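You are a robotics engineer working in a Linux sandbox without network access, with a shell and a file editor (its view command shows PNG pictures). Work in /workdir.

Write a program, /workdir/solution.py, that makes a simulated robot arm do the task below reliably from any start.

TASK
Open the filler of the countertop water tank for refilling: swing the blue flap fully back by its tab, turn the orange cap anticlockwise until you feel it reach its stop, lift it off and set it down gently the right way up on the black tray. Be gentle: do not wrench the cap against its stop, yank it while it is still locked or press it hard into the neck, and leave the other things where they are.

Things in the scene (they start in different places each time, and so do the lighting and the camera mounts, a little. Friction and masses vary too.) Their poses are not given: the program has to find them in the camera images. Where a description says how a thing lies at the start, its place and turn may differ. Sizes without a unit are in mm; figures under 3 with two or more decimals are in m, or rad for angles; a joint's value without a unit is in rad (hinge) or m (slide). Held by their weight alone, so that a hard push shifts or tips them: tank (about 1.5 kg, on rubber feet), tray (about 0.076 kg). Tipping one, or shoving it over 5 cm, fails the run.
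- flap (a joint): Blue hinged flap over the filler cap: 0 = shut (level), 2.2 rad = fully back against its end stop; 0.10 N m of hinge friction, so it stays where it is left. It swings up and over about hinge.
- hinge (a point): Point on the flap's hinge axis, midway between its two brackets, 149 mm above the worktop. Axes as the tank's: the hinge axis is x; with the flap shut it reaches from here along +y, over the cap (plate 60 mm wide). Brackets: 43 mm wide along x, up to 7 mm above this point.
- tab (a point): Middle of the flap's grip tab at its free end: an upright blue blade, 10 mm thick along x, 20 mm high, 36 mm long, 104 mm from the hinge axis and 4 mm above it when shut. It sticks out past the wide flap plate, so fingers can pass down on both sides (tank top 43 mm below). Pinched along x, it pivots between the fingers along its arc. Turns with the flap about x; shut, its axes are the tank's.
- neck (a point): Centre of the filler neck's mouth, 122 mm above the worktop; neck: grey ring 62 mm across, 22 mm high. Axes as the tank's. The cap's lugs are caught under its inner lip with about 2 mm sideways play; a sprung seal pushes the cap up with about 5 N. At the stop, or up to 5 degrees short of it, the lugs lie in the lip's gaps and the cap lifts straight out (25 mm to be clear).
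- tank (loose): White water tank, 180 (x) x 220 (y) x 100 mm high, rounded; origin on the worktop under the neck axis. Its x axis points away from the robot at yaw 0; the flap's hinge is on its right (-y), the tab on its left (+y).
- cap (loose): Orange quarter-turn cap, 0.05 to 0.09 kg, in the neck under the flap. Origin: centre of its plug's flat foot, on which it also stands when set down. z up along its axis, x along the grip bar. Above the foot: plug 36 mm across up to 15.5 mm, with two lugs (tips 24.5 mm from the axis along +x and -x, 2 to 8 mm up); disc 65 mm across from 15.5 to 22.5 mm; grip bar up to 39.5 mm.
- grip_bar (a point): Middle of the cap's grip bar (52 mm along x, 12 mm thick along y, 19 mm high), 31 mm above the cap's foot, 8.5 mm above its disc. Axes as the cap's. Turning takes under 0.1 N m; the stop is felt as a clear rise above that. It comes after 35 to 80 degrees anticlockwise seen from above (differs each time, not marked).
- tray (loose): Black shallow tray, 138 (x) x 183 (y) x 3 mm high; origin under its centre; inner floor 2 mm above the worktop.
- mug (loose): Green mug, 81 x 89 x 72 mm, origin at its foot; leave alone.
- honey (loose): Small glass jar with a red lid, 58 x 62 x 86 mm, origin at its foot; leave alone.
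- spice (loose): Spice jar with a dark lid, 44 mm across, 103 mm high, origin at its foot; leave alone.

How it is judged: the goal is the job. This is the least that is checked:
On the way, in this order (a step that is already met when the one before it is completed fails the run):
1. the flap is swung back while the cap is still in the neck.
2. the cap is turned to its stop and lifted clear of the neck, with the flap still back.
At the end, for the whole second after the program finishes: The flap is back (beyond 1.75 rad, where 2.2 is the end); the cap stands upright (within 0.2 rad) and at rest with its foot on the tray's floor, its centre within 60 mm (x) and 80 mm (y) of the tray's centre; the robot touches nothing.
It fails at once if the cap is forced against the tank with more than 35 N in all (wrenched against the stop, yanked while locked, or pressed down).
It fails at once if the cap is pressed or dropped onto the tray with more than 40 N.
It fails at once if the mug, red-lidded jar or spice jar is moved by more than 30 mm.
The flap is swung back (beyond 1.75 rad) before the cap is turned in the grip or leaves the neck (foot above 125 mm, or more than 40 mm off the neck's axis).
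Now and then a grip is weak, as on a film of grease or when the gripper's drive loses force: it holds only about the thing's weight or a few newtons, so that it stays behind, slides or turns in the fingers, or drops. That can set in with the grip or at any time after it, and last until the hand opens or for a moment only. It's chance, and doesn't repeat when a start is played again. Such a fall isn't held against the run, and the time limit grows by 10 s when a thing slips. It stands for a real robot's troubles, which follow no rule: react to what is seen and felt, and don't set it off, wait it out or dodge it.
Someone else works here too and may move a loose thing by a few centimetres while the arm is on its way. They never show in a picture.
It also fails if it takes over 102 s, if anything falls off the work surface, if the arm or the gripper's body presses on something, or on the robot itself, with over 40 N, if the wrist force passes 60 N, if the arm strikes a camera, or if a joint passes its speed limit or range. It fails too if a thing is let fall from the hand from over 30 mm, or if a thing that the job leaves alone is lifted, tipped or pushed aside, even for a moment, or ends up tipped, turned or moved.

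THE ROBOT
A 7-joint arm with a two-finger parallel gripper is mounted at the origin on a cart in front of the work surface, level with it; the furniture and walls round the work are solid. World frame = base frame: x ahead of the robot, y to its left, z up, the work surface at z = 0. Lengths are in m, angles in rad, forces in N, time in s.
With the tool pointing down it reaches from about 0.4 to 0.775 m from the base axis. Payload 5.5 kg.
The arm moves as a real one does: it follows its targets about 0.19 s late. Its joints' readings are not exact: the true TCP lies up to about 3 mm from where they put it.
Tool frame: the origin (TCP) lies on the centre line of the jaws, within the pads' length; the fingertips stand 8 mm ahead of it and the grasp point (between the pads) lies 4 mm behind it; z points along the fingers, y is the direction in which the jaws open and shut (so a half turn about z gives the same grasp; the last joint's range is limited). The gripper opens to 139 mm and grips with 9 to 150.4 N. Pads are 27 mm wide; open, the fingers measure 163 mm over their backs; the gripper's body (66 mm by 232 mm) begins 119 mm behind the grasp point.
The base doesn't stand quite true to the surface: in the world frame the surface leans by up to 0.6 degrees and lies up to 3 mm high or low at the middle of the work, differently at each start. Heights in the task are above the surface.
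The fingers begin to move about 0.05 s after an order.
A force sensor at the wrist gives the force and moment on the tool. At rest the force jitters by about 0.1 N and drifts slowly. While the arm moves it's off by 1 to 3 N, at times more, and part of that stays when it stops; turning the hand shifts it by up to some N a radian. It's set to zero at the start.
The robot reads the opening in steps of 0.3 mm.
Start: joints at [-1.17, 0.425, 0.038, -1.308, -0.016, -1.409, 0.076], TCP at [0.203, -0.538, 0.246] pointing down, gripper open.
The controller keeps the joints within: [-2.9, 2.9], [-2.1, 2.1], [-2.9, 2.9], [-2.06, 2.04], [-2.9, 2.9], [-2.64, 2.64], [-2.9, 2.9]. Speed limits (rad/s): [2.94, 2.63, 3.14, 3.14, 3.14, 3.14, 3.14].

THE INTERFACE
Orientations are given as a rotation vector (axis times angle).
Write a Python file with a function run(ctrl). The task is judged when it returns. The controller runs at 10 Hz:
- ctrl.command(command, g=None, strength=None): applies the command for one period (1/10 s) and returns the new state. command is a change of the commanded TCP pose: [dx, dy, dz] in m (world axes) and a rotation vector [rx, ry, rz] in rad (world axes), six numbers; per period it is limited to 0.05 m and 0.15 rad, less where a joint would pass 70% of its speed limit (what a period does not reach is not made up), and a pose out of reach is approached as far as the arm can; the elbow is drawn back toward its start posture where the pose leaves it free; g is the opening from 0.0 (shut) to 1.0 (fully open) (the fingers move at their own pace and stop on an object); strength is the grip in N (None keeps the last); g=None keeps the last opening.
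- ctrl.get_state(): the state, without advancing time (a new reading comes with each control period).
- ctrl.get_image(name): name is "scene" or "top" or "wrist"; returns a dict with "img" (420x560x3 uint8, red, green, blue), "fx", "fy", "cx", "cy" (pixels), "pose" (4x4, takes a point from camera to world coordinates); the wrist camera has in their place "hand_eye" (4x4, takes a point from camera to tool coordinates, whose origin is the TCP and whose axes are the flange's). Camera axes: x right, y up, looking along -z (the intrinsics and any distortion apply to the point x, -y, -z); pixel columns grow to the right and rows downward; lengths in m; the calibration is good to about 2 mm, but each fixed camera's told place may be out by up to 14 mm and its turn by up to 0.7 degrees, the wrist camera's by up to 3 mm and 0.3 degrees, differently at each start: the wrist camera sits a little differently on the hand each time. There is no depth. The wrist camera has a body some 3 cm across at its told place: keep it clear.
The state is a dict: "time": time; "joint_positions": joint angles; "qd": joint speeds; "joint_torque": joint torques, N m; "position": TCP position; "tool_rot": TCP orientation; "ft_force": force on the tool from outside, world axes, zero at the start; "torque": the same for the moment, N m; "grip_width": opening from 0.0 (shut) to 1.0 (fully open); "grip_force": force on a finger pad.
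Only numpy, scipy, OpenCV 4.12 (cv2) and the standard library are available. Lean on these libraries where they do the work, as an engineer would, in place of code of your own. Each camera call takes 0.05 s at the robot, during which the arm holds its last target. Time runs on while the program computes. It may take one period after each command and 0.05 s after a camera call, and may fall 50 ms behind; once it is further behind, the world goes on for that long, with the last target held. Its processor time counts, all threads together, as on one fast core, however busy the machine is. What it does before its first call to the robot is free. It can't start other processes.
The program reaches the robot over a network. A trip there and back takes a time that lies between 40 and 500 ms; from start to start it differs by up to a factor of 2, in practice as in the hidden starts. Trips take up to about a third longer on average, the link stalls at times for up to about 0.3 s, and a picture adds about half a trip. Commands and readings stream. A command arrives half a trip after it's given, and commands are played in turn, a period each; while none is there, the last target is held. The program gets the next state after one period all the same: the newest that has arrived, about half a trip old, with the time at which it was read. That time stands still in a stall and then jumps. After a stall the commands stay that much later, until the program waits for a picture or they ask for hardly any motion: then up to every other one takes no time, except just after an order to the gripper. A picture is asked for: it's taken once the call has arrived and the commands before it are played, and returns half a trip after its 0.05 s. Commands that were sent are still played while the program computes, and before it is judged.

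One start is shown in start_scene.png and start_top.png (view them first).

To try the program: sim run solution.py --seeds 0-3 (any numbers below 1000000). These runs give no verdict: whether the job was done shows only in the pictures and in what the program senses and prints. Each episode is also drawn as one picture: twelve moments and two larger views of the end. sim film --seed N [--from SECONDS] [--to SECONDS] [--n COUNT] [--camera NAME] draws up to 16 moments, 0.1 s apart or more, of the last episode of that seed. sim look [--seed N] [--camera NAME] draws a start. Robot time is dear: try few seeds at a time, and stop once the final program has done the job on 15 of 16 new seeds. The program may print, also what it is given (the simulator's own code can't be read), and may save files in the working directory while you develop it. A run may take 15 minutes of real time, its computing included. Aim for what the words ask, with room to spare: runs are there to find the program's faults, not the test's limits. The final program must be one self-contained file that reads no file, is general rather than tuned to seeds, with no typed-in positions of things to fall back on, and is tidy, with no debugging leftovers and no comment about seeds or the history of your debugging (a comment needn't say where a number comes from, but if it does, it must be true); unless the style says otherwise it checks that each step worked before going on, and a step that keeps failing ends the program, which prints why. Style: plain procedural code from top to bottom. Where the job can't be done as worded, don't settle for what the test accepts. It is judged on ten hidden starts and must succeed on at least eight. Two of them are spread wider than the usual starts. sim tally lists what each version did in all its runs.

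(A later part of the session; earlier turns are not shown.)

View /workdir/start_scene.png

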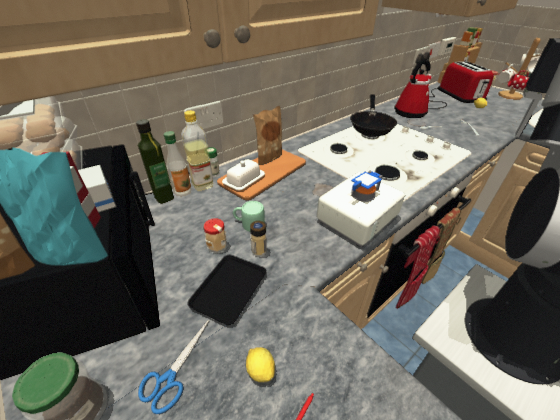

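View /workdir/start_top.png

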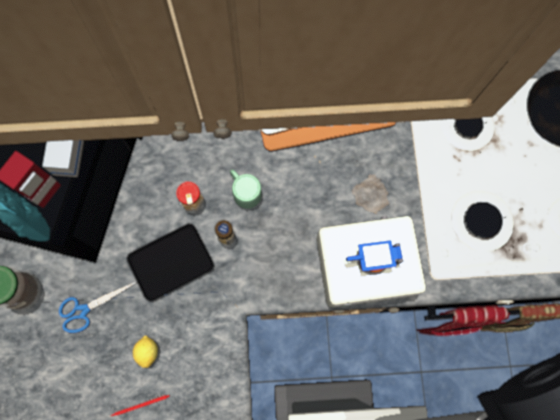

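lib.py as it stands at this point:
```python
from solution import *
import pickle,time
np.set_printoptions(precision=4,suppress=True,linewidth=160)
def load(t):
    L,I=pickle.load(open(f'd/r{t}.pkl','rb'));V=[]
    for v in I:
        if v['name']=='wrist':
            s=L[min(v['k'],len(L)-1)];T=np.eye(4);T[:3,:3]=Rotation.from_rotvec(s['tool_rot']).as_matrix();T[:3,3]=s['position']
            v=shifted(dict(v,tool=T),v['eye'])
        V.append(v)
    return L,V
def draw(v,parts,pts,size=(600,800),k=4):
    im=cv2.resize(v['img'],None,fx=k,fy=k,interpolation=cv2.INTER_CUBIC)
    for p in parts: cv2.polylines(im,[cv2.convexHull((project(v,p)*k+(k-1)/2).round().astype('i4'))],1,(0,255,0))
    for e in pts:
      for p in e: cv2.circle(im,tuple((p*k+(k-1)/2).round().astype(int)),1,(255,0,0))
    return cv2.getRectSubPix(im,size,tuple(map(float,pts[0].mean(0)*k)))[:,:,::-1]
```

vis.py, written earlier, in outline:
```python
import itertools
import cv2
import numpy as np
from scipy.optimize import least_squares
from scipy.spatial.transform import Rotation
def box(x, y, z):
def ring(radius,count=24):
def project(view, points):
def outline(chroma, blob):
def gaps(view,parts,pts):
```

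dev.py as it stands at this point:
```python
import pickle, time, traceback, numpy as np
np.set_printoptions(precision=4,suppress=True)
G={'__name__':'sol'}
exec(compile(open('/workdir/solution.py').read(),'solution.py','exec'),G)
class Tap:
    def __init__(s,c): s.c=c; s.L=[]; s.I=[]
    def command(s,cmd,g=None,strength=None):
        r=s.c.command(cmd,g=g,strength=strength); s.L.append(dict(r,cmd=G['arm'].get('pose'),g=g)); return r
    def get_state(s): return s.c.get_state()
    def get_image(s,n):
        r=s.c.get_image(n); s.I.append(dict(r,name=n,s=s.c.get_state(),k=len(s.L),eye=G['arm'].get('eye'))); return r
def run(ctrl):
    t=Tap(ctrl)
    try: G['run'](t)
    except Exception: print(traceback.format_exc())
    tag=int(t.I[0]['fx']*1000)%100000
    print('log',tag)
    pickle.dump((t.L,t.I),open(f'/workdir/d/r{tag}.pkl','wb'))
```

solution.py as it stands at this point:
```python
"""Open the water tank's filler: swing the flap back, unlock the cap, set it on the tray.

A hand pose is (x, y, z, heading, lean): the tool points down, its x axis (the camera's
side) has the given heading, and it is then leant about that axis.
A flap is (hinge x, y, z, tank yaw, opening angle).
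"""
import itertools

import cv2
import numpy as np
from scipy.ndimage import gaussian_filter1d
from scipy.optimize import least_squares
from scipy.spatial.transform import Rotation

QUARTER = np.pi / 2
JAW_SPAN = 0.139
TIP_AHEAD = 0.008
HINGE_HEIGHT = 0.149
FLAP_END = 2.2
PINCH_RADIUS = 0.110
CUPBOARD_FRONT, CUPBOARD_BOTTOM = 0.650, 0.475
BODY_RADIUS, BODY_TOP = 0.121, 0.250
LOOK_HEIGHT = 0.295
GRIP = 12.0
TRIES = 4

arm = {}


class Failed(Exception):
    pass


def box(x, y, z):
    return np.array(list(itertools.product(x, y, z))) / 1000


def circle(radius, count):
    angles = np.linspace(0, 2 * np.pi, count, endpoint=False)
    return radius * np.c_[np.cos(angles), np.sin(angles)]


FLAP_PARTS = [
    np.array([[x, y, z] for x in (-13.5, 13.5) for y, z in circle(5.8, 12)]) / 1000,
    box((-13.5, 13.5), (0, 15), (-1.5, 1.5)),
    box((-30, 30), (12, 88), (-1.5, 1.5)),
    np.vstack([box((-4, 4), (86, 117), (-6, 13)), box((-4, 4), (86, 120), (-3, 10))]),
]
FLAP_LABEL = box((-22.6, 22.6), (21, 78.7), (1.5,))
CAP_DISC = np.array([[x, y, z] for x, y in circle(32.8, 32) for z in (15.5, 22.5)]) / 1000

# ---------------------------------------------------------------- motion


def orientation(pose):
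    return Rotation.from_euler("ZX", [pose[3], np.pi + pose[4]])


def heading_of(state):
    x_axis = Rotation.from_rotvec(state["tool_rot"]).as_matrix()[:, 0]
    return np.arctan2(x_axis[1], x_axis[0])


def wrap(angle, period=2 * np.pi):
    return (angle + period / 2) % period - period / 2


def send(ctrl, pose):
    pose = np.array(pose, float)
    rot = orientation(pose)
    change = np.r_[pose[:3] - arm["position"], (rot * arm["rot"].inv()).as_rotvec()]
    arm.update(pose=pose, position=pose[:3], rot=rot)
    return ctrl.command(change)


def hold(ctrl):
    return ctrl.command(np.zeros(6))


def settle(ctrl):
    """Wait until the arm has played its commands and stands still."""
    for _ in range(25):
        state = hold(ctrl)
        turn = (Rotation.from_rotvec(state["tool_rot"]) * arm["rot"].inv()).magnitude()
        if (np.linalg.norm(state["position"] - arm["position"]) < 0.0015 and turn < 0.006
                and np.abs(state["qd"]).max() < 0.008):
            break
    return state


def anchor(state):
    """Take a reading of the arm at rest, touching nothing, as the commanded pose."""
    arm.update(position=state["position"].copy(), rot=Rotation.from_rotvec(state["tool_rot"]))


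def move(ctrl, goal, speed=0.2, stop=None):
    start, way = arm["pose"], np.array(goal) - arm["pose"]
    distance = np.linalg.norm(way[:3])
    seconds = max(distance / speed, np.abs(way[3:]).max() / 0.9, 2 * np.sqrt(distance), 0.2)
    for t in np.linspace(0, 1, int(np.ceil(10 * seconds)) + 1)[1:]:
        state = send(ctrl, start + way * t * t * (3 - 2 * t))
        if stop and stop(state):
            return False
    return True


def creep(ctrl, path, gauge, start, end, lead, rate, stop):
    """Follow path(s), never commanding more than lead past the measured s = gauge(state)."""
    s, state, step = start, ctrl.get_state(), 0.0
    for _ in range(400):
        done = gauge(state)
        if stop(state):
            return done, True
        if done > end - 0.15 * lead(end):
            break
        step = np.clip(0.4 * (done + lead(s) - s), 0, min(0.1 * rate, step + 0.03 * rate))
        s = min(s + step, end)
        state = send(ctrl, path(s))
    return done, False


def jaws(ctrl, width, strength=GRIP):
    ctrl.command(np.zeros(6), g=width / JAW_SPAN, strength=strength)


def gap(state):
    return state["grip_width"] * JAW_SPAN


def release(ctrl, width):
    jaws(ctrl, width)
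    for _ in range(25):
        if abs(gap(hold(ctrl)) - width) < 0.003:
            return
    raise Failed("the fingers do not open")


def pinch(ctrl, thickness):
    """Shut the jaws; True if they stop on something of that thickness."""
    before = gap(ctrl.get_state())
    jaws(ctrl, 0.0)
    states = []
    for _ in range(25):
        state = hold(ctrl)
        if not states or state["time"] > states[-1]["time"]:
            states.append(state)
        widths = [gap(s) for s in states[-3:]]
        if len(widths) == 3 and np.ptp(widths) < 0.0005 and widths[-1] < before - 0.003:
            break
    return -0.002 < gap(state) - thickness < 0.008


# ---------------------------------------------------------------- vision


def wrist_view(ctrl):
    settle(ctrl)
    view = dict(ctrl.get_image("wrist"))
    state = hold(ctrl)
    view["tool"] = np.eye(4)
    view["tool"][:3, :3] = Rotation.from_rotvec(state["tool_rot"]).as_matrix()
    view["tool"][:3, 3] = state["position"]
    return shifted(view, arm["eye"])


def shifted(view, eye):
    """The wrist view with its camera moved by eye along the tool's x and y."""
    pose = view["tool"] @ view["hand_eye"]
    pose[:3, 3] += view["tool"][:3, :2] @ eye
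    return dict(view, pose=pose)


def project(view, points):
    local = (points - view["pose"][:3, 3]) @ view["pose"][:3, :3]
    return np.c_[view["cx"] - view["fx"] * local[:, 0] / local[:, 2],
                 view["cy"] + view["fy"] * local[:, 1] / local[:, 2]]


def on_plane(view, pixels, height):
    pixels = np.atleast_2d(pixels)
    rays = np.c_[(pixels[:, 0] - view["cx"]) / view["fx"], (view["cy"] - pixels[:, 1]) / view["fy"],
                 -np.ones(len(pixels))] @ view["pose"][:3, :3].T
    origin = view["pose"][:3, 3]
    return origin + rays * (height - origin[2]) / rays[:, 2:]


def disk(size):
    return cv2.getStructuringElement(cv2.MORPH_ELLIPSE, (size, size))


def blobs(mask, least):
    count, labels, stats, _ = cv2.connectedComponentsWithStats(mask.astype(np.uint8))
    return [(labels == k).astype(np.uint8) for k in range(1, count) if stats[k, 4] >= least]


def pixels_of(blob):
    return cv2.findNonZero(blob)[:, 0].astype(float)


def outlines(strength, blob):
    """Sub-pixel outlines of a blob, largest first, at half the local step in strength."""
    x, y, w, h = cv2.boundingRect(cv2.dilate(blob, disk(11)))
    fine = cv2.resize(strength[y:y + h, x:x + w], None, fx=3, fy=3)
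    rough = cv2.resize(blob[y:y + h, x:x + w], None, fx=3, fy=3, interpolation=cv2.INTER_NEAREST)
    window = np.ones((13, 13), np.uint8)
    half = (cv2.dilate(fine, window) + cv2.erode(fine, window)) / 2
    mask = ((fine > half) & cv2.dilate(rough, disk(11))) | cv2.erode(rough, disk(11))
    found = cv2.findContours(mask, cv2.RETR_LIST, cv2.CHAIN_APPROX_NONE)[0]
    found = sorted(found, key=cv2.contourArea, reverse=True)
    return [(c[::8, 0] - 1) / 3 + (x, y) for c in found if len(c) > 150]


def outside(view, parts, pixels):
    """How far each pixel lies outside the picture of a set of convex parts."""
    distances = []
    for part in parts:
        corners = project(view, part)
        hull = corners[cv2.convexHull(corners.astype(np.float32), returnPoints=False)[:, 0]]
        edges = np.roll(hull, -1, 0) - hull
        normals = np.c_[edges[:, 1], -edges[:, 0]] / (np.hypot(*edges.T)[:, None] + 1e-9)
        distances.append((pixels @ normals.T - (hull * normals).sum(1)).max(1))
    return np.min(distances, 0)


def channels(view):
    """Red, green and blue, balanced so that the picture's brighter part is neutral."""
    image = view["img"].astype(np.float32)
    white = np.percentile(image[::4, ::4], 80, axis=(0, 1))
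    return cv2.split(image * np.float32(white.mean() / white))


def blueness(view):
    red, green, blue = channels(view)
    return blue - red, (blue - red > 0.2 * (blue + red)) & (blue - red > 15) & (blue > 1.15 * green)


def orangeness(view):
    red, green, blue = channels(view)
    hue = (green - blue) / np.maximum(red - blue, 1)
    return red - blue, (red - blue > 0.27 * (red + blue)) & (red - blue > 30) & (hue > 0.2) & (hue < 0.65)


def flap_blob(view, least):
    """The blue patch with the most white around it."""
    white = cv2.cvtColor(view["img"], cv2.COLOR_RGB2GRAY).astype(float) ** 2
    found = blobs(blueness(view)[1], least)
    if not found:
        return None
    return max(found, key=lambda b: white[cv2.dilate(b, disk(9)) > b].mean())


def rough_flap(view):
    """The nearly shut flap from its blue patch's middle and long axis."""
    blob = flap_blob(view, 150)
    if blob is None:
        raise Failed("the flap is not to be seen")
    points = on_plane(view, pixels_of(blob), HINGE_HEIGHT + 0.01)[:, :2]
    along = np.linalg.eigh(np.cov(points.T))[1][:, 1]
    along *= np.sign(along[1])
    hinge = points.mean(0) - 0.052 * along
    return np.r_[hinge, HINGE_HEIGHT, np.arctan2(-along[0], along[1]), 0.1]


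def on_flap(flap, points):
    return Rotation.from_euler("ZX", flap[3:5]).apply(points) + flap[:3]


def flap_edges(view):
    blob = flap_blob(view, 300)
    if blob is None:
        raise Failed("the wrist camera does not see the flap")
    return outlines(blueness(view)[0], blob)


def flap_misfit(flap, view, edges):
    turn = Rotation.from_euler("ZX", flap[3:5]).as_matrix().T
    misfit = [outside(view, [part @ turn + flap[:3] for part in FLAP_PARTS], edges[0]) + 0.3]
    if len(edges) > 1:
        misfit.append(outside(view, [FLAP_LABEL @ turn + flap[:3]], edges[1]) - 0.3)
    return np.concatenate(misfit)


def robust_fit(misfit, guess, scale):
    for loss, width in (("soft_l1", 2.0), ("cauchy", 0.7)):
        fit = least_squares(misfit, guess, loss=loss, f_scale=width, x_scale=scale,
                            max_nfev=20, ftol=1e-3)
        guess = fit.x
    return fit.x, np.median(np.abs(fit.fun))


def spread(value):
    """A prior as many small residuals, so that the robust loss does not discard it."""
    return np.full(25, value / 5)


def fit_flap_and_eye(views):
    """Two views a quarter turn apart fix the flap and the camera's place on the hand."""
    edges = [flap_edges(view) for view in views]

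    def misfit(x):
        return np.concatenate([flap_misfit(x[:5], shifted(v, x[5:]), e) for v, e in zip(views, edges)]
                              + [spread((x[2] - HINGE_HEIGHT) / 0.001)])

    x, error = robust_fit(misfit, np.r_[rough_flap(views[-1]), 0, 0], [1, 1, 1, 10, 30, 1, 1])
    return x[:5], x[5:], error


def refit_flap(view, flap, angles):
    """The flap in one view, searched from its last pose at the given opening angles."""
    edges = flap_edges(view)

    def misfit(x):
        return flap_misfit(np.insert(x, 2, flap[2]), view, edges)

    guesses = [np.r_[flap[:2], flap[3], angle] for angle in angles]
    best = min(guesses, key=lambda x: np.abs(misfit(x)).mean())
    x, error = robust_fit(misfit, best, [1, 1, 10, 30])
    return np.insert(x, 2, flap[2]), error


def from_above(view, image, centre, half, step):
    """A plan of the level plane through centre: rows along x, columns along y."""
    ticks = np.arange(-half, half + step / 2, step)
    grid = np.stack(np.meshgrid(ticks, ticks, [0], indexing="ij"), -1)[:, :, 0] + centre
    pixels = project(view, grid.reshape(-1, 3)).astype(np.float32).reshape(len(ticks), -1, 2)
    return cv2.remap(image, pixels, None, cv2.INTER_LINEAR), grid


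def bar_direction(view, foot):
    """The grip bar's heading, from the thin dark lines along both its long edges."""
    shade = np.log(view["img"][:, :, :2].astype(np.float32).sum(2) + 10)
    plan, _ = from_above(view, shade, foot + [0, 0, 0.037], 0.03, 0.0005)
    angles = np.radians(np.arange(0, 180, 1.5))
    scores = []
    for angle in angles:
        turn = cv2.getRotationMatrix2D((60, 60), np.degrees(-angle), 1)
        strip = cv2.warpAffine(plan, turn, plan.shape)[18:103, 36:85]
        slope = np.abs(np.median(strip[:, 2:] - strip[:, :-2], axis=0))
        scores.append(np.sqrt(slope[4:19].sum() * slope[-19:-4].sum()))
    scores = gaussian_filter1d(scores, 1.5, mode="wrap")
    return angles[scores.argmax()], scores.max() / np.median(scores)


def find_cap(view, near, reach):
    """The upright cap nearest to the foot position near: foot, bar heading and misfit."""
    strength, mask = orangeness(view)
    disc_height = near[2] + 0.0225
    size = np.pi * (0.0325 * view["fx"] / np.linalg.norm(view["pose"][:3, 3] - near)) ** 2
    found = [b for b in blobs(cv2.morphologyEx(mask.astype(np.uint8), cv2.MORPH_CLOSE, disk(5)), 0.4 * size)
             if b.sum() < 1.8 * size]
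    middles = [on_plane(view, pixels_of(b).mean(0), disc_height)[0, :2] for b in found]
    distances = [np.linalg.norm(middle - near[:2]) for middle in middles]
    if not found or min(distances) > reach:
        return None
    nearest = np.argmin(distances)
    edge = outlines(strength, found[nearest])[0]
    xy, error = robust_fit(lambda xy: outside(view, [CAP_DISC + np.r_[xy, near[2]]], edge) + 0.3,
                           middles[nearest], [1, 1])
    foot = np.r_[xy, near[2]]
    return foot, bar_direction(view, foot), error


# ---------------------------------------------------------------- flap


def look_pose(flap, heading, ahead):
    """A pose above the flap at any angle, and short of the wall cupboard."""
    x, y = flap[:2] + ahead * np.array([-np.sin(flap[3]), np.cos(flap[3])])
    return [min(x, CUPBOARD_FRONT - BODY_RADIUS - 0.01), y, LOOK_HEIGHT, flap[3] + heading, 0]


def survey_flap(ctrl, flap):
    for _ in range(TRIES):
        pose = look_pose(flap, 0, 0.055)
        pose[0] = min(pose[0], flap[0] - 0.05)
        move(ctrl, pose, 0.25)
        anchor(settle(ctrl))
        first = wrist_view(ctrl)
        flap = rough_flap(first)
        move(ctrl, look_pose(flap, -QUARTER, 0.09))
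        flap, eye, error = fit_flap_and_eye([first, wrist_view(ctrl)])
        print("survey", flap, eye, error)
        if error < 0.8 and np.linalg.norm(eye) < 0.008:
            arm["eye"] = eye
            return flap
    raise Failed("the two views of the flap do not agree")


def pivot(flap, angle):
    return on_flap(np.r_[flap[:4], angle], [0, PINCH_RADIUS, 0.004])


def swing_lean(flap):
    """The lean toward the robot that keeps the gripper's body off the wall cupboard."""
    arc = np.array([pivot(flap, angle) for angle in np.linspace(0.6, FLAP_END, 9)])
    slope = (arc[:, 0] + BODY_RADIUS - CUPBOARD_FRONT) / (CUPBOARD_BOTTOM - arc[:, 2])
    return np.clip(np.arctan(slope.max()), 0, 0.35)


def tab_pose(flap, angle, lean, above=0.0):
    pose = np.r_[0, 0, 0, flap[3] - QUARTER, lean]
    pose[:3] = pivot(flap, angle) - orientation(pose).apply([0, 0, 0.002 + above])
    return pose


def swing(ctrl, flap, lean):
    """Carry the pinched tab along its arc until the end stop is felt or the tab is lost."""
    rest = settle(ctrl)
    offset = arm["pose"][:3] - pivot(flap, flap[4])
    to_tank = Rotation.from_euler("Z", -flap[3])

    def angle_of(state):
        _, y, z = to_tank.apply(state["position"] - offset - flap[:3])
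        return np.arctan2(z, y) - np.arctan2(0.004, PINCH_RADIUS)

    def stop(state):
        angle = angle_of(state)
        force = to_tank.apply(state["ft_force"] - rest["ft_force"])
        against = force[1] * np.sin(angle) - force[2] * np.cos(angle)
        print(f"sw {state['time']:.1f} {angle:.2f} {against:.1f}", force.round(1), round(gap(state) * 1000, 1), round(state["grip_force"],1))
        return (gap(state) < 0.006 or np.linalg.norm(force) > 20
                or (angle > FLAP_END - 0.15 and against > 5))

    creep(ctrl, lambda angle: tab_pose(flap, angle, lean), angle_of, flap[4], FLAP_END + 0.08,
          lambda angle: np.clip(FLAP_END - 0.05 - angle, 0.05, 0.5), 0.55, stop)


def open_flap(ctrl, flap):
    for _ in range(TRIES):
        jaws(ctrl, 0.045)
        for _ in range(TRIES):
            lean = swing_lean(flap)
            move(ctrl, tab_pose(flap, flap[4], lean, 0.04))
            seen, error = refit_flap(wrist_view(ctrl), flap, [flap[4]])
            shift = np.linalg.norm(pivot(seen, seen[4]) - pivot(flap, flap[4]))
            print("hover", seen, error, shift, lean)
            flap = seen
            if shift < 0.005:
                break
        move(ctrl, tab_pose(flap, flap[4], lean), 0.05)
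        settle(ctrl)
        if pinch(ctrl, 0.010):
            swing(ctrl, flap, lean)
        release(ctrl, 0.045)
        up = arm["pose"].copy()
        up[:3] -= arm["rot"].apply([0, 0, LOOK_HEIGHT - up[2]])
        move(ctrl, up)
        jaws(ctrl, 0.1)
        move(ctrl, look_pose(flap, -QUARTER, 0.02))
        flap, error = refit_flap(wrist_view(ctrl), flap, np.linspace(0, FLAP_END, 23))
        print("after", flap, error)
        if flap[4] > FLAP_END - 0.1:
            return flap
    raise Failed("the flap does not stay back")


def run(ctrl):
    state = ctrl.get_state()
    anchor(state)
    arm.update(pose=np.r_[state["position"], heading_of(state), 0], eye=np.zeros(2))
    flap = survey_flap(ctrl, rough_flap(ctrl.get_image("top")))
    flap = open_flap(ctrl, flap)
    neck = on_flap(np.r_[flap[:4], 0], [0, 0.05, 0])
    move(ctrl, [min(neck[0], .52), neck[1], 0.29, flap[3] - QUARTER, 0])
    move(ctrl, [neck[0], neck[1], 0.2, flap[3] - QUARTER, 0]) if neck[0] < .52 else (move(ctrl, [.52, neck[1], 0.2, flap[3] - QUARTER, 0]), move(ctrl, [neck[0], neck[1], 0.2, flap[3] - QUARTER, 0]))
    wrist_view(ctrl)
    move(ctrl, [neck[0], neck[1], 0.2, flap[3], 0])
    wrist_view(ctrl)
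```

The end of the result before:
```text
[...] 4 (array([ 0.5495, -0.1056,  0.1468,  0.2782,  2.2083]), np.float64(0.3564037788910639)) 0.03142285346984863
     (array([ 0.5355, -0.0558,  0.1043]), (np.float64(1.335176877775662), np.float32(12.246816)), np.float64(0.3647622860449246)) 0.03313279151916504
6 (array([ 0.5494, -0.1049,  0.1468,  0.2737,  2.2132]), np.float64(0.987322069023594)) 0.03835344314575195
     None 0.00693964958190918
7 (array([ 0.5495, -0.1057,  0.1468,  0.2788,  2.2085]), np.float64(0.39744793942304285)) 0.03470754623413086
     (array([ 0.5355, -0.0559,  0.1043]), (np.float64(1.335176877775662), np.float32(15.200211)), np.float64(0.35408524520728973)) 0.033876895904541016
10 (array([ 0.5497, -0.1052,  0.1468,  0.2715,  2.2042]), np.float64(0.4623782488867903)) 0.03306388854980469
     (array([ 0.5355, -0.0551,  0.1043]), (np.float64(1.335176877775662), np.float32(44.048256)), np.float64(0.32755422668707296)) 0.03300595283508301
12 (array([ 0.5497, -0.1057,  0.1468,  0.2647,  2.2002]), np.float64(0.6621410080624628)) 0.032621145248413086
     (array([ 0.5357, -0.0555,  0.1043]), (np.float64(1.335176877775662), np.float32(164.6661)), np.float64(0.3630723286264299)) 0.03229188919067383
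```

```bash
cd /workdir; cat > solution.py <<'E'
"""Open the water tank's filler: swing the flap back, unlock the cap, set it on the tray.

A hand pose is (x, y, z, heading, lean): the tool points down, its x axis (the camera's
side) has the given heading, and it is then leant about that axis.
A flap is (hinge x, y, z, tank yaw, opening angle).
A cap is (foot x, y, z, bar heading).  A tray is (floor x, y, z, yaw).
"""
import itertools

import cv2
import numpy as np
from scipy.ndimage import gaussian_filter1d
from scipy.optimize import least_squares
from scipy.spatial.transform import Rotation

QUARTER = np.pi / 2
TRIES = 4

# The hand.
JAW_SPAN = 0.139
BODY_RADIUS, BODY_TOP = 0.121, 0.250
TAB_GRIP, CAP_GRIP = 9.0, 12.0      # light grips slip or give way before anything is forced
EMPTY = 0.006                       # jaws closer than this hold nothing

# The wall cupboard overhangs the work: the hand stays either short of it or below it.
CUPBOARD_FRONT, CUPBOARD_BOTTOM = 0.650, 0.475
SHORT_X = CUPBOARD_FRONT - BODY_RADIUS - 0.01
BELOW_Z = CUPBOARD_BOTTOM - BODY_TOP - 0.01
LOOK_Z, CARRY_Z = 0.295, 0.200      # TCP heights that clear the flap, and all else with the cap

# The things.
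HINGE_HEIGHT = 0.149
FLAP_END = 2.2
PINCH_RADIUS = 0.109                # on the tab, far enough out for the pads to clear the plate
CAP_SEAT = np.array([0, 0.050, -0.0425])    # the seated cap's foot from the hinge, tank axes
CAP_HOLD = 0.036                    # TCP above the foot: fingertips 5.5 mm above the disc
TRAY_HALF = np.array([0.069, 0.0915])
TRAY_FLOOR = 0.002
STOP_TORQUE = 0.16

arm = {}    # the commanded pose, and the correction to the wrist camera's place


class Failed(Exception):
    """A step that could not be done."""


def box(x, y, z):
    return np.array(list(itertools.product(x, y, z))) / 1000


def circle(radius, count):
    angles = np.linspace(0, 2 * np.pi, count, endpoint=False)
    return radius * np.c_[np.cos(angles), np.sin(angles)]


# Convex parts whose outlines are fitted to the pictures (given in mm).
FLAP_PARTS = [
    np.array([[x, y, z] for x in (-13.5, 13.5) for y, z in circle(5.8, 12)]) / 1000,
    box((-13.5, 13.5), (0, 15), (-1.5, 1.5)),
    box((-30, 30), (12, 88), (-1.5, 1.5)),
    np.vstack([box((-4, 4), (86, 117), (-6, 13)), box((-4, 4), (86, 120), (-3, 10))]),
]
FLAP_LABEL = box((-22.6, 22.6), (21, 78.7), (1.5,))
CAP_DISC = np.array([[x, y, z] for x, y in circle(32.9, 32) for z in (15.5, 22.5)]) / 1000


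# ------------------------------------------------------------------ motion

def wrap(angle, period=2 * np.pi):
    return (angle + period / 2) % period - period / 2


def about_z(angle):
    return Rotation.from_euler("Z", angle)


def orientation(pose):
    return Rotation.from_euler("ZX", [pose[3], np.pi + pose[4]])


def tool_rotation(state):
    return Rotation.from_rotvec(state["tool_rot"])


def heading_of(state):
    x, y, _ = tool_rotation(state).apply([1, 0, 0])
    return np.arctan2(y, x)


def gap(state):
    return state["grip_width"] * JAW_SPAN


def send(ctrl, pose):
    """Command a hand pose for one period."""
    pose = np.array(pose, float)
    rot = orientation(pose)
    change = np.r_[pose[:3] - arm["position"], (rot * arm["rot"].inv()).as_rotvec()]
    arm.update(pose=pose, position=pose[:3], rot=rot)
    return ctrl.command(change)


def hold(ctrl):
    return ctrl.command(np.zeros(6))


def anchor(state):
    """Take a reading of the arm, at rest and touching nothing, as its commanded pose."""
    arm.update(position=state["position"].copy(), rot=tool_rotation(state))


def settle(ctrl):
    """Wait until the readings show the hand standing at its commanded pose."""
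    last = ctrl.get_state()
    for _ in range(20):
        state = hold(ctrl)
        there = (np.linalg.norm(state["position"] - arm["position"]) < 0.0015
                 and (tool_rotation(state) * arm["rot"].inv()).magnitude() < 0.008)
        still = np.linalg.norm(state["position"] - last["position"]) < 0.0002
        if there and still and state["time"] > last["time"]:
            break
        last = state
    return state


def move(ctrl, goal, speed=0.25, stop=None):
    """Move smoothly in a straight line; False if stop(state) ends the move early."""
    start, way = arm["pose"], np.array(goal) - arm["pose"]
    distance = np.linalg.norm(way[:3])
    seconds = max(distance / speed, np.abs(way[3:]).max() / 0.9, 2.2 * np.sqrt(distance), 0.2)
    for t in np.linspace(0, 1, int(np.ceil(10 * seconds)) + 1)[1:]:
        state = send(ctrl, start + way * t * t * (3 - 2 * t))
        if stop and stop(state):
            return False
    return True


def at_height(z):
    return np.r_[arm["pose"][:2], z, arm["pose"][3:]]


def travel(ctrl, goal):
    """Move the upright hand, by way of the cupboard's lower edge where that is in the way."""
    start = arm["pose"]
    if max(start[0], goal[0]) > SHORT_X + 0.005 and max(start[2], goal[2]) > BELOW_Z + 0.005:
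        move(ctrl, np.r_[SHORT_X, min(start, goal, key=lambda pose: pose[2])[1], BELOW_Z, goal[3:]])
    move(ctrl, goal)


def creep(ctrl, path, gauge, start, end, lead, rate, stop):
    """Follow path(s) from start to end, and return the s at which stop(state) came true.

    The command never runs more than lead(s) past the measured s = gauge(state), so the
    overrun after a contact is bounded however slow the link is.  None if nothing stops it.
    """
    s, step, state = start, 0.0, ctrl.get_state()
    stuck = 0
    while stuck < 25:
        done = gauge(state)
        if stop(state):
            return done
        if done > end - 0.3 * lead(end):
            break
        step = np.clip(0.6 * (done + lead(s) - s), 0, min(0.1 * rate, step + 0.03 * rate))
        step = min(step, end - s)
        stuck = stuck + 1 if step < 0.02 * lead(s) else 0
        s += step
        state = send(ctrl, path(s))
    return None


def creep_along(ctrl, direction, distance, lead, rate, stop):
    """Creep in a straight line from the present pose."""
    pose, origin = arm["pose"], arm["position"]
    return creep(ctrl, lambda s: pose + np.r_[s * np.array(direction), 0, 0],
                 lambda state: (state["position"] - origin) @ direction, 0, distance, lead, rate, stop)


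def jaws(ctrl, width, strength=None):
    ctrl.command(np.zeros(6), g=width / JAW_SPAN, strength=strength)


def release(ctrl, width):
    jaws(ctrl, width)
    for _ in range(30):
        if gap(hold(ctrl)) > width - 0.008:
            return
    raise Failed("the fingers do not open")


def pinch(ctrl, thickness, strength):
    """Shut the jaws; True if they stop on something of about that thickness."""
    before = gap(ctrl.get_state())
    jaws(ctrl, 0.0, strength)
    widths = {}
    for _ in range(30):
        state = hold(ctrl)
        widths[state["time"]] = gap(state)
        latest = list(widths.values())[-3:]
        if len(latest) == 3 and np.ptp(latest) < 0.0005 and latest[-1] < before - 0.003:
            break
    print("pinch", round(state["time"], 1), round(gap(state) * 1000, 1), round(state["grip_force"], 1), state["ft_force"].round(1))  # DEV
    return -0.002 < gap(state) - thickness < 0.008


def lower_onto(ctrl, distance):
    """Lower the open fingers along the tool's axis; False if they meet something."""
    rest = ctrl.get_state()["ft_force"]
    return creep_along(ctrl, arm["rot"].apply([0, 0, 1]), distance, lambda s: 0.02, 0.05,
                       lambda state: np.linalg.norm(state["ft_force"] - rest) > 6) is None


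# ------------------------------------------------------------------ vision

def wrist_view(ctrl):
    for _ in range(6):
        hold(ctrl)
    view = dict(ctrl.get_image("wrist"))
    state = settle(ctrl)
    view["tool"] = np.eye(4)
    view["tool"][:3, :3] = tool_rotation(state).as_matrix()
    view["tool"][:3, 3] = state["position"]
    return shifted(view, arm["eye"])


def shifted(view, eye):
    """The wrist view with its camera moved by eye along the tool's x and y."""
    pose = view["tool"] @ view["hand_eye"]
    pose[:3, 3] += view["tool"][:3, :2] @ eye
    return dict(view, pose=pose)


def project(view, points):
    local = (points - view["pose"][:3, 3]) @ view["pose"][:3, :3]
    return np.c_[view["cx"] - view["fx"] * local[:, 0] / local[:, 2],
                 view["cy"] + view["fy"] * local[:, 1] / local[:, 2]]


def on_plane(view, pixels, height):
    columns, rows = np.atleast_2d(pixels).T
    rays = np.c_[(columns - view["cx"]) / view["fx"], (view["cy"] - rows) / view["fy"],
                 -np.ones(len(rows))] @ view["pose"][:3, :3].T
    origin = view["pose"][:3, 3]
    return origin + rays * (height - origin[2]) / rays[:, 2:]


def from_above(view, image, centre, cells, step):
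    """A plan of the level plane round centre (rows along x, columns along y); NaN if unseen."""
    ticks = step * np.arange(-cells, cells + 1)
    grid = np.stack(np.meshgrid(ticks, ticks, 0, indexing="ij"), -1).reshape(-1, 3) + centre
    pixels = project(view, grid).astype(np.float32).reshape(len(ticks), -1, 2)
    return cv2.remap(image, pixels, None, cv2.INTER_LINEAR, borderValue=np.nan)


def log_brightness(view):
    return np.log(cv2.cvtColor(view["img"], cv2.COLOR_RGB2GRAY).astype(np.float32) + 8)


def balanced(view):
    """Red, green and blue, scaled so that the picture's brighter part is neutral."""
    image = view["img"].astype(np.float32)
    white = np.percentile(image[::4, ::4], 80, axis=(0, 1))
    return cv2.split(image * np.float32(white.mean() / white))


def blueness(view):
    red, green, blue = balanced(view)
    excess = blue - red
    return excess, (excess > 0.2 * (blue + red)) & (excess > 15) & (blue > 1.15 * green)


def orangeness(view):
    red, green, blue = balanced(view)
    excess = red - blue
    hue = (green - blue) / np.maximum(excess, 1)
    return excess, (excess > 0.24 * (red + blue)) & (excess > 25) & (hue > 0.18) & (hue < 0.7)


def disk(size):
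    return cv2.getStructuringElement(cv2.MORPH_ELLIPSE, (size, size))


def blobs(mask, least, most=np.inf):
    count, labels, stats, _ = cv2.connectedComponentsWithStats(mask.astype(np.uint8))
    return [(labels == k).astype(np.uint8) for k in range(1, count)
            if least <= stats[k, cv2.CC_STAT_AREA] <= most]


def pixels_of(blob):
    return cv2.findNonZero(blob)[:, 0].astype(float)


def outlines(colour, blob):
    """A blob's sub-pixel outlines, largest first, at half the local step in colour."""
    x, y, w, h = cv2.boundingRect(cv2.dilate(blob, disk(11)))
    fine = cv2.resize(colour[y:y + h, x:x + w], None, fx=3, fy=3)
    rough = cv2.resize(blob[y:y + h, x:x + w], None, fx=3, fy=3, interpolation=cv2.INTER_NEAREST)
    window = np.ones((13, 13), np.uint8)
    half = (cv2.dilate(fine, window) + cv2.erode(fine, window)) / 2
    mask = ((fine > half) & cv2.dilate(rough, disk(11))) | cv2.erode(rough, disk(11))
    found = cv2.findContours(mask, cv2.RETR_LIST, cv2.CHAIN_APPROX_NONE)[0]
    found = sorted(found, key=cv2.contourArea, reverse=True)
    return [(c[::8, 0] - 1) / 3 + (x, y) for c in found
            if cv2.contourArea(c) >= 0.2 * cv2.contourArea(found[0])]


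def outside(view, parts, pixels):
    """How far each pixel lies outside the picture of a set of convex parts."""
    distances = []
    for part in parts:
        corners = project(view, part)
        hull = corners[cv2.convexHull(corners.astype(np.float32), returnPoints=False)[:, 0]]
        sides = np.roll(hull, -1, 0) - hull
        normals = np.c_[sides[:, 1], -sides[:, 0]] / (np.hypot(*sides.T)[:, None] + 1e-9)
        distances.append((pixels @ normals.T - (hull * normals).sum(1)).max(1))
    return np.min(distances, 0)


def robust_fit(misfit, guess, scale):
    """The parameters that fit best, and the median misfit in pixels."""
    for loss, width in (("soft_l1", 3.0), ("cauchy", 0.7)):
        fit = least_squares(misfit, guess, loss=loss, f_scale=width, x_scale=scale,
                            max_nfev=25, ftol=1e-3)
        guess = fit.x
    return fit.x, np.median(np.abs(fit.fun))


def flap_blob(view, least):
    """The blue patch with the most white round it."""
    found = blobs(blueness(view)[1], least)
    if not found:
        raise Failed("the flap is not to be seen")
    light = cv2.cvtColor(view["img"], cv2.COLOR_RGB2GRAY)
    return max(found, key=lambda blob: np.percentile(light[cv2.dilate(blob, disk(9)) > blob], 75))


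def rough_flap(view):
    """The nearly shut flap, from its blue patch's middle and long axis."""
    points = on_plane(view, pixels_of(flap_blob(view, 200)), HINGE_HEIGHT + 0.01)[:, :2]
    along = np.linalg.eigh(np.cov(points.T))[1][:, 1]
    along *= np.sign(along[1])
    return np.r_[points.mean(0) - 0.052 * along, HINGE_HEIGHT, np.arctan2(-along[0], along[1]), 0.1]


def flap_edges(view):
    return outlines(blueness(view)[0], flap_blob(view, 600))


def flap_misfit(flap, view, edges):
    turn = Rotation.from_euler("ZX", flap[3:5]).as_matrix().T
    misfit = [outside(view, [part @ turn + flap[:3] for part in FLAP_PARTS], edges[0]) + 0.3]
    if len(edges) > 1:
        misfit.append(outside(view, [FLAP_LABEL @ turn + flap[:3]], edges[1]) - 0.3)
    return np.concatenate(misfit)


def fit_flap_and_eye(views):
    """Two views a quarter turn apart fix both the flap and the camera's place on the hand."""
    edges = [flap_edges(view) for view in views]

    def misfit(x):
        height_prior = np.full(25, (x[2] - HINGE_HEIGHT) / 0.008)
        return np.concatenate([flap_misfit(x[:5], shifted(view, x[5:]), edge)
                               for view, edge in zip(views, edges)] + [height_prior])

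    x, error = robust_fit(misfit, np.r_[rough_flap(views[-1]), 0, 0], [1, 1, 1, 10, 30, 1, 1])
    return x[:5], x[5:], error


def refit_flap(view, flap, angles):
    """The flap in one view, searched at the given angles, allowing for a shifted tank."""
    edges = flap_edges(view)

    def misfit(x):
        return flap_misfit(np.insert(x, 2, flap[2]), view, edges)

    guesses = []
    for angle in angles:
        middle = on_flap(np.r_[flap[:4], angle], [0, 0.058, 0])
        shift = on_plane(view, (edges[0].min(0) + edges[0].max(0)) / 2, middle[2])[0] - middle
        guesses += [np.r_[flap[:2], flap[3], angle], np.r_[flap[:2] + shift[:2], flap[3], angle]]
    fits = []
    for group in (guesses[::2], guesses[1::2]):
        best = min(group, key=lambda x: np.abs(misfit(x)).mean())
        fits.append(robust_fit(misfit, best, [1, 1, 10, 30]))
        if fits[-1][1] < 0.6:
            break
    x, error = min(fits, key=lambda fit: fit[1])
    return np.insert(x, 2, flap[2]), error


def bar_direction(view, foot):
    """The grip bar's heading, from the shading along both its long edges, and how plain it is."""
    plan = np.nan_to_num(from_above(view, log_brightness(view), foot + [0, 0, 0.037], 60, 0.0005))
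    angles = np.arange(0, 180, 1.5)
    scores = []
    for angle in angles:
        turned = cv2.warpAffine(plan, cv2.getRotationMatrix2D((60, 60), -angle, 1), plan.shape)
        strip = turned[18:103, 36:85]
        slope = np.abs(np.median(strip[:, 2:] - strip[:, :-2], axis=0))
        scores.append(np.sqrt(slope[4:19].sum() * slope[-19:-4].sum()))
    scores = gaussian_filter1d(scores, 1.5, mode="wrap")
    return np.radians(angles[scores.argmax()]), scores.max() / (np.median(scores) + 1e-3)


def find_cap(view, near):
    """The upright cap closest to the foot position near, or None."""
    colour, mask = orangeness(view)
    area = np.pi * (0.0325 * view["fx"] / (view["pose"][2, 3] - near[2])) ** 2
    found = blobs(cv2.morphologyEx(mask.astype(np.uint8), cv2.MORPH_CLOSE, disk(5)), 0.3 * area, 2.5 * area)
    guesses = [np.r_[on_plane(view, pixels_of(b).mean(0), near[2] + 0.02)[0, :2], near[2]] for b in found]
    for guess, blob in sorted(zip(guesses, found), key=lambda pair: np.linalg.norm(pair[0] - near)):
        edge = outlines(colour, blob)[0]
        foot, error = robust_fit(lambda x: outside(view, [CAP_DISC + x], edge) + 0.3, guess, [1, 1, 1])
        heading, plainness = bar_direction(view, foot)
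        print("cap", round(ctrl_time(), 1), foot, round(np.degrees(heading)), round(error, 2), round(plainness, 1))  # DEV
        if error < 1.0 and plainness > 3 and -0.015 < foot[2] < 0.14:
            return np.r_[foot, heading]
    return None


def find_tray(view, near, reach, step, rows=None):
    """The tray within reach of near, by its dark outline in the picture's upper rows, or None."""
    cells = int(0.125 / step)
    slack = int(reach / step)
    plan = from_above(view, log_brightness(view)[:rows], near[:3], cells + slack, step)
    slopes = np.nan_to_num(np.gradient(cv2.GaussianBlur(plan, (3, 3), 0)))
    slopes = (slopes / np.maximum(np.hypot(*slopes), 0.3)).astype(np.float32)
    x, y = step * np.mgrid[-cells:cells + 1, -cells:cells + 1]
    best_score, best = 0.2, None
    for yaw in near[3] + np.radians(np.arange(-45, 46, 3) if rows is None else np.arange(-18, 19, 3)):
        beyond = np.maximum(np.abs(x * np.cos(yaw) + y * np.sin(yaw)) - TRAY_HALF[0],
                            np.abs(y * np.cos(yaw) - x * np.sin(yaw)) - TRAY_HALF[1])
        model = np.array(np.gradient(np.clip(beyond / step, -0.7, 0.7)), np.float32)
        scores = sum(cv2.matchTemplate(a, b, cv2.TM_CCORR) for a, b in zip(slopes, model))
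        scores /= np.hypot(*model).sum()
        if scores.max() > best_score:
            cell = np.array(np.unravel_index(scores.argmax(), scores.shape))
            best_score, best = scores.max(), np.r_[near[:2] + step * (cell - slack), near[2], yaw]
    print("tray", best, round(float(best_score), 2))  # DEV
    return best


def refind_tray(view, tray):
    """The tray in the part of a wrist view that the hand and the cap leave free."""
    found = find_tray(view, tray, 0.08, 0.003, rows=175)
    if found is None:
        raise Failed("the wrist camera does not see the tray")
    return found


# ------------------------------------------------------------------ the flap

def on_flap(flap, points):
    return Rotation.from_euler("ZX", flap[3:5]).apply(points) + flap[:3]


def pivot(flap, angle):
    """The point of the tab that is pinched, with the flap at that angle."""
    return on_flap(np.r_[flap[:4], angle], [0, PINCH_RADIUS, 0.004])


def look_pose(flap, offset, turn):
    """A pose above the flap at any angle; offset from the hinge and turn are in tank axes."""
    x, y, _ = flap[:3] + about_z(flap[3]).apply([*offset, 0])
    return np.array([min(x, SHORT_X), y, LOOK_Z, flap[3] + turn, 0])


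def survey_flap(ctrl, flap):
    """Measure the flap from close by, and with it the wrist camera's place."""
    for _ in range(TRIES):
        move(ctrl, look_pose(flap, (-0.04, 0.055), 0), 0.3)
        first = wrist_view(ctrl)
        anchor(ctrl.get_state())
        move(ctrl, look_pose(rough_flap(first), (0, 0.09), -QUARTER))
        second = wrist_view(ctrl)
        flap, eye, error = fit_flap_and_eye([first, second])
        print("survey", round(ctrl_time(), 1), flap, eye, round(error, 2))  # DEV
        if error < 0.6 and np.linalg.norm(eye) < 0.007:
            arm["eye"] = eye
            return flap
        flap = rough_flap(second)
    raise Failed("the two views of the flap do not agree")


def swing_lean(flap):
    """The lean toward the robot that keeps the gripper's body off the cupboard on the arc."""
    arc = np.array([pivot(flap, angle) for angle in np.linspace(0.6, FLAP_END, 9)])
    slopes = (arc[:, 0] + BODY_RADIUS - CUPBOARD_FRONT) / (CUPBOARD_BOTTOM - arc[:, 2])
    return np.clip(np.arctan(slopes.max()), 0, 0.38)


def tab_pose(flap, angle, back=0.0):
    """The hand at the tab, or drawn back from it along the tool's axis."""
    pose = np.r_[0, 0, 0, flap[3] - QUARTER, swing_lean(flap)]
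    pose[:3] = pivot(flap, angle) - orientation(pose).apply([0, 0, 0.002 + back])
    return pose


def aim_at_tab(ctrl, flap, back):
    """Hover over the tab until a fresh picture shows it where it was expected."""
    jaws(ctrl, 0.06)
    for _ in range(TRIES):
        move(ctrl, tab_pose(flap, flap[4], back))
        seen, error = refit_flap(wrist_view(ctrl), flap, [flap[4]])
        shift = np.linalg.norm(pivot(seen, seen[4]) - pivot(flap, flap[4]))
        print("hover", round(ctrl_time(), 1), seen, round(error, 2), round(shift, 4), round(swing_lean(flap), 2))  # DEV
        if error > 1.5:
            return None
        flap = seen
        if shift < 0.005:
            jaws(ctrl, 0.04)
            move(ctrl, tab_pose(flap, flap[4], back))
            return flap
    return None


def swing(ctrl, flap):
    """Carry the pinched tab along its arc until the end stop is felt or the tab is lost."""
    rest = ctrl.get_state()["ft_force"]
    offset = tab_pose(flap, 0)[:3] - pivot(flap, 0)
    attitude = arm["pose"][3:]
    to_tank = about_z(-flap[3])

    def path(angle):
        return np.r_[pivot(flap, angle) + offset, attitude]

    def angle_of(state):
        _, y, z = to_tank.apply(state["position"] - offset - flap[:3])
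        return np.arctan2(z, y) - np.arctan2(0.004, PINCH_RADIUS)

    def stop(state):
        angle = angle_of(state)
        force = to_tank.apply(state["ft_force"] - rest)
        resistance = force[1] * np.sin(angle) - force[2] * np.cos(angle)
        TRACE.append(("sw", state["time"], angle, resistance, *force, gap(state) * 1000, state["grip_force"]))  # DEV
        return (gap(state) < EMPTY or np.linalg.norm(force) > 18
                or (angle > FLAP_END - 0.15 and resistance > 4.5))

    r = creep(ctrl, path, angle_of, flap[4], FLAP_END + 0.08,
          lambda angle: np.clip(FLAP_END - angle, 0.04, 0.5), 0.55, stop)
    print("swing", round(ctrl_time(), 1), r, gap(ctrl.get_state()))  # DEV


def open_flap(ctrl, flap):
    """Swing the flap back until a picture shows it there; returns it and that picture."""
    back = 0.04
    for _ in range(TRIES + 1):
        aimed = aim_at_tab(ctrl, flap, back)
        if aimed is not None:
            flap = aimed
            if lower_onto(ctrl, back) and pinch(ctrl, 0.010, TAB_GRIP):
                swing(ctrl, flap)
            release(ctrl, 0.04)
        rise = max(LOOK_Z - arm["pose"][2], 0)
        move(ctrl, arm["pose"] - np.r_[arm["rot"].apply([0, 0, rise]), 0, 0])
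        jaws(ctrl, 0.11)
        move(ctrl, look_pose(flap, (0, 0.03), -QUARTER))
        view = wrist_view(ctrl)
        seen, error = refit_flap(view, flap, np.linspace(0, FLAP_END, 23))
        print("after", round(ctrl_time(), 1), seen, round(error, 2))  # DEV
        if error < 1.5:
            flap = seen
            if flap[4] > FLAP_END - 0.1:
                return flap, view
    raise Failed("the flap could not be swung back")


# ------------------------------------------------------------------ the cap

def cap_pose(cap, z):
    """The hand over the cap, jaws across its bar, with room in the wrist to turn it."""
    outward = np.arctan2(cap[1], cap[0])
    heading = arm["pose"][3] + wrap(cap[3] - arm["pose"][3], np.pi)
    if not -2.45 < heading - outward < 1.0:
        heading = outward - 0.75 + wrap(cap[3] - outward + 0.75, np.pi)
    return np.array([cap[0], cap[1], z, heading, 0])


def hover_height(cap):
    return max(cap[2] + CAP_HOLD + 0.04, 0.13)


def search_cap(ctrl, near):
    """Look for the cap from high up: over near, then to either side of it."""
    move(ctrl, at_height(max(arm["pose"][2], CARRY_Z)))
    jaws(ctrl, JAW_SPAN)
    for aside in (0.04, 0.2, -0.12):
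        travel(ctrl, np.array([min(near[0], SHORT_X), min(near[1] + aside, 0.5), LOOK_Z, -QUARTER, 0]))
        cap = find_cap(wrist_view(ctrl), np.r_[near[:2], 0.05])
        if cap is not None:
            return cap
    raise Failed("the cap is not to be seen standing upright")


def aim_at_cap(ctrl, cap):
    """Hover over the cap until a fresh picture shows it where it was expected."""
    for _ in range(TRIES):
        jaws(ctrl, 0.08)
        travel(ctrl, cap_pose(cap, hover_height(cap)))
        seen = find_cap(wrist_view(ctrl), cap[:3])
        if seen is None:
            cap = search_cap(ctrl, cap)
            continue
        steady = np.linalg.norm(seen[:2] - cap[:2]) < 0.006 and abs(wrap(seen[3] - cap[3], np.pi)) < 0.15
        cap = seen
        if steady:
            return cap
    raise Failed("the pictures of the cap do not agree")


def grip_cap(ctrl, cap):
    jaws(ctrl, 0.034)
    move(ctrl, cap_pose(cap, cap[2] + CAP_HOLD + 0.035))
    return lower_onto(ctrl, 0.035) and pinch(ctrl, 0.012, CAP_GRIP)


def turn_to_stop(ctrl, free_turn):
    """Turn the held cap anticlockwise; True when its stop is felt and eased off again.

    The stop is known not to come within free_turn.
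    """
    rest = ctrl.get_state()
    pose = arm["pose"].copy()

    def turned(state):
        return wrap(heading_of(state) - pose[3])

    def torque(state):
        return rest["torque"][2] - state["torque"][2]

    def stop(state):
        force = state["ft_force"] - rest["ft_force"]
        TRACE.append(("tu", state["time"], np.degrees(turned(state)), torque(state), *force, gap(state) * 1000, state["grip_force"]))  # DEV
        return (torque(state) > STOP_TORQUE or abs(gap(state) - gap(rest)) > 0.003
                or np.linalg.norm(force) > 15)

    angle = creep(ctrl, lambda s: pose + [0, 0, 0, s, 0], turned, 0, np.radians(95),
                  lambda s: np.clip(free_turn - s, 0.07, 0.25), 0.35, stop)
    if angle is None:
        return False
    felt = torque(ctrl.get_state()) > STOP_TORQUE
    print("turn", round(ctrl_time(), 1), round(np.degrees(angle), 1), felt)  # DEV
    send(ctrl, pose + [0, 0, 0, angle - 0.035, 0])
    for _ in range(8):  # DEV
        stop(hold(ctrl))  # DEV
    settle(ctrl)
    return felt


def lift_cap(ctrl):
    """Lift the held cap, cautiously at first; False if it is caught or stays behind."""
    rest = ctrl.get_state()["ft_force"]

    def stop(state):
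        TRACE.append(("li", state["time"], state["position"][2] * 1000, 0, *(state["ft_force"] - rest), gap(state) * 1000, state["grip_force"]))  # DEV
        return gap(state) < EMPTY or rest[2] - state["ft_force"][2] > 11

    caught = creep_along(ctrl, [0, 0, 1], 0.028, lambda s: 0.002 + 0.6 * max(s - 0.004, 0), 0.04, stop)
    print("lift", round(ctrl_time(), 1), caught)  # DEV
    return caught is None


def lost(state):
    return gap(state) < EMPTY


def spot_on(tray):
    """Where the cap goes: the tray's middle, or nearer the robot if that is near the cupboard."""
    inward = np.clip(tray[0] - SHORT_X, 0, 0.028)
    return tray[:3] + about_z(tray[3]).apply([-inward, 0, 0])


def on_tray(cap, tray):
    offset = about_z(-tray[3]).apply(cap[:3] - tray[:3])
    return np.all(np.abs(offset[:2]) < TRAY_HALF - 0.028) and abs(offset[2]) < 0.015


def carry_cap(ctrl, tray):
    """Bring the cap to just above the tray; returns the tray as last seen."""
    def pose_over(z):
        return np.r_[spot_on(tray)[:2], z, -QUARTER, 0]

    if not (move(ctrl, at_height(CARRY_Z), stop=lost) and move(ctrl, pose_over(CARRY_Z), stop=lost)):
        return tray
    tray = refind_tray(wrist_view(ctrl), tray)
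    low = tray[2] + CAP_HOLD + 0.025
    if lost(ctrl.get_state()) or not move(ctrl, pose_over(CARRY_Z - 0.03), stop=lost):
        return tray
    for _ in range(TRIES):
        if not move(ctrl, pose_over(low), stop=lost):
            return tray
        tray = refind_tray(wrist_view(ctrl), tray)
        if np.linalg.norm(spot_on(tray)[:2] - arm["pose"][:2]) < 0.012:
            return tray
    raise Failed("the tray does not stay in place")


def set_down(ctrl):
    """Lower the cap until the tray is felt under it."""
    rest = ctrl.get_state()["ft_force"]

    def stop(state):
        TRACE.append(("se", state["time"], state["position"][2] * 1000, 0, *(state["ft_force"] - rest), gap(state) * 1000, state["grip_force"]))  # DEV
        return lost(state) or state["ft_force"][2] - rest[2] > 2.5

    top = arm["pose"][2]
    depth = creep_along(ctrl, [0, 0, -1], 0.045, lambda s: max(0.018 - s, 0.002), 0.025, stop)
    print("set", round(ctrl_time(), 1), depth)  # DEV
    if depth is None:
        raise Failed("the tray is not felt under the cap")
    send(ctrl, at_height(top - depth))


def let_go(ctrl):
    """Open the fingers and draw them up clear of the cap."""
    release(ctrl, 0.036)
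    move(ctrl, at_height(min(max(arm["pose"][2] + 0.04, 0.13), BELOW_Z)))


def take_cap_to_tray(ctrl, cap, tray):
    neck, first_bar = None, cap[3]
    for _ in range(TRIES + 2):
        cap = aim_at_cap(ctrl, cap)
        if on_tray(cap, tray):
            return
        in_neck = neck is None or np.linalg.norm(cap[:2] - neck) < 0.012
        already_turned = (cap[3] - first_bar + 0.2) % np.pi - 0.2
        free = (grip_cap(ctrl, cap)
                and (not in_neck or turn_to_stop(ctrl, np.radians(32) - already_turned))
                and lift_cap(ctrl))
        if not free:
            cap[3] = arm["pose"][3]
            let_go(ctrl)
            continue
        if neck is None:
            neck = cap[:2]
        tray = carry_cap(ctrl, tray)
        if not lost(ctrl.get_state()):
            set_down(ctrl)
        dropped_at = ctrl.get_state()["position"]
        if arm["pose"][2] > 0.1:
            cap = search_cap(ctrl, dropped_at)
            continue
        let_go(ctrl)
        jaws(ctrl, 0.08)
        view = wrist_view(ctrl)
        tray = refind_tray(view, tray)
        cap = find_cap(view, np.r_[dropped_at[:2], tray[2]])
        if cap is None:
            cap = search_cap(ctrl, dropped_at)
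        if on_tray(cap, tray):
            return
    raise Failed("the cap could not be brought to the tray")


# ------------------------------------------------------------------ the job

TRACE = []  # DEV
def ctrl_time():  # DEV
    return arm["ctrl"].get_state()["time"] if "ctrl" in arm else 0  # DEV
def run(ctrl):
    arm["ctrl"] = ctrl  # DEV
    state = ctrl.get_state()
    anchor(state)
    arm.update(pose=np.r_[state["position"], heading_of(state), 0], eye=np.zeros(2))
    try:
        top = ctrl.get_image("top")
        middle = on_plane(top, [top["cx"], top["cy"]], TRAY_FLOOR)[0]
        tray = find_tray(top, np.r_[middle, 0], 0.42, 0.005)
        if tray is None:
            raise Failed("the tray is not to be seen")
        flap = survey_flap(ctrl, rough_flap(top))
        tray[2] += flap[2] - HINGE_HEIGHT

        flap, view = open_flap(ctrl, flap)

        seat = flap[:3] + about_z(flap[3]).apply(CAP_SEAT)
        print("seat", seat)  # DEV
        cap = find_cap(view, seat)
        if cap is None:
            cap = search_cap(ctrl, seat)
        take_cap_to_tray(ctrl, cap, tray)
        print("Done: the flap is back and the cap stands on the tray.")
    except Failed as reason:
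        print("Gave up:", reason)
E
sed -i "s/pickle.dump((t.L,t.I),open(f'\/workdir\/d\/r{tag}.pkl','wb'))/&; pickle.dump(G.get('TRACE'),open(f'\/workdir\/d\/t{tag}.pkl','wb'))/" dev.py
cat > t7.py <<'E'
from lib import *
import glob
L,V=load(82045)
top=V[0];mid=on_plane(top,[top['cx'],top['cy']],.002)[0]
t=time.time();tr=find_tray(top,np.r_[mid,0],.42,.005);print(time.time()-t)
for f in ['start_top.png']+[f'pics/look_{i}.png' for i in [1,2,3,6,7,8,9,10,11]]:
    v=dict(top,img=cv2.imread(f)[:,:,::-1].copy());find_tray(v,np.r_[mid,0],.42,.005);print('   ',rough_flap(v))
from vis import wv
D,_=pickle.load(open('d/p1.pkl','rb'));t=time.time();refind_tray(wv(D[3]['wrist'],D[3]['s']),tr);print(time.time()-t)
f,eye,e=fit_flap_and_eye([V[1],V[2]]);print(f,eye,e)
for i in (4,7,10,12):
    v=shifted(V[i],eye);print(refit_flap(v,f+[.02,-.03,0,.1,0],np.linspace(0,2.2,23)));find_cap(v,f[:3]+about_z(f[3]).apply(CAP_SEAT))
print(refit_flap(shifted(V[3],eye),f+[.03,.03,0,0,0],[.2]))
E
python3 t7.py
```

```text
tray [0.5658 0.3664 0.002  0.1571] 0.84
0.03680896759033203
tray [0.4508 0.4364 0.002  0.4712] 0.83
    [ 0.4503 -0.086   0.149   0.1171  0.1   ]
tray [0.5658 0.3664 0.002  0.1571] 0.84
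    [ 0.5349 -0.0898  0.149   0.2546  0.1   ]
tray [0.4458 0.4614 0.002  0.    ] 0.77
    [ 0.497  -0.06    0.149  -0.2542  0.1   ]
tray [0.4958 0.4114 0.002  0.1571] 0.79
    [0.5061 0.0204 0.149  0.0279 0.1   ]
tray [0.4008 0.3064 0.002  0.2094] 0.83
    [ 0.5111  0.0534  0.149  -0.1796  0.1   ]
tray [0.5108 0.3564 0.002  0.0524] 0.71
    [ 0.5123 -0.0932  0.149  -0.1231  0.1   ]
tray [0.4908 0.3514 0.002  0.3142] 0.77
    [ 0.4625 -0.0841  0.149  -0.1117  0.1   ]
tray [0.5408 0.4514 0.002  0.    ] 0.87
    [ 0.5111  0.0049  0.149  -0.1997  0.1   ]
tray [0.4508 0.3964 0.002  0.1047] 0.8
    [0.5286 0.0473 0.149  0.2896 0.1   ]
tray [ 0.5258  0.2714  0.002  -0.1571] 0.78
    [ 0.4926 -0.0671  0.149   0.0712  0.1   ]
tray [0.5748 0.3544 0.002  0.1571] 0.53
0.02505660057067871
[ 0.549  -0.1048  0.1465  0.2718  0.1938] [0.0025 0.002 ] 0.21623417262826478
(array([ 0.5495, -0.1056,  0.1465,  0.2784,  2.2089]), np.float64(0.3676718752687975))
cap 0 [ 0.5355 -0.0563  0.1058] 76 0.38 10.5
(array([ 0.5495, -0.1057,  0.1465,  0.2791,  2.2091]), np.float64(0.38264675505258766))
cap 0 [ 0.5355 -0.0563  0.1058] 76 0.37 13.2
(array([ 0.5497, -0.1052,  0.1465,  0.272 ,  2.2047]), np.float64(0.4459352619736208))
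cap 0 [ 0.5355 -0.0552  0.1046] 76 0.34 41.9
(array([ 0.5497, -0.1057,  0.1465,  0.2653,  2.2008]), np.float64(0.6567192674799855))
cap 0 [ 0.5356 -0.0556  0.1046] 76 0.36 95.2
(array([ 0.5497, -0.105 ,  0.1465,  0.2718,  0.1975]), np.float64(0.31534044506030057))
```

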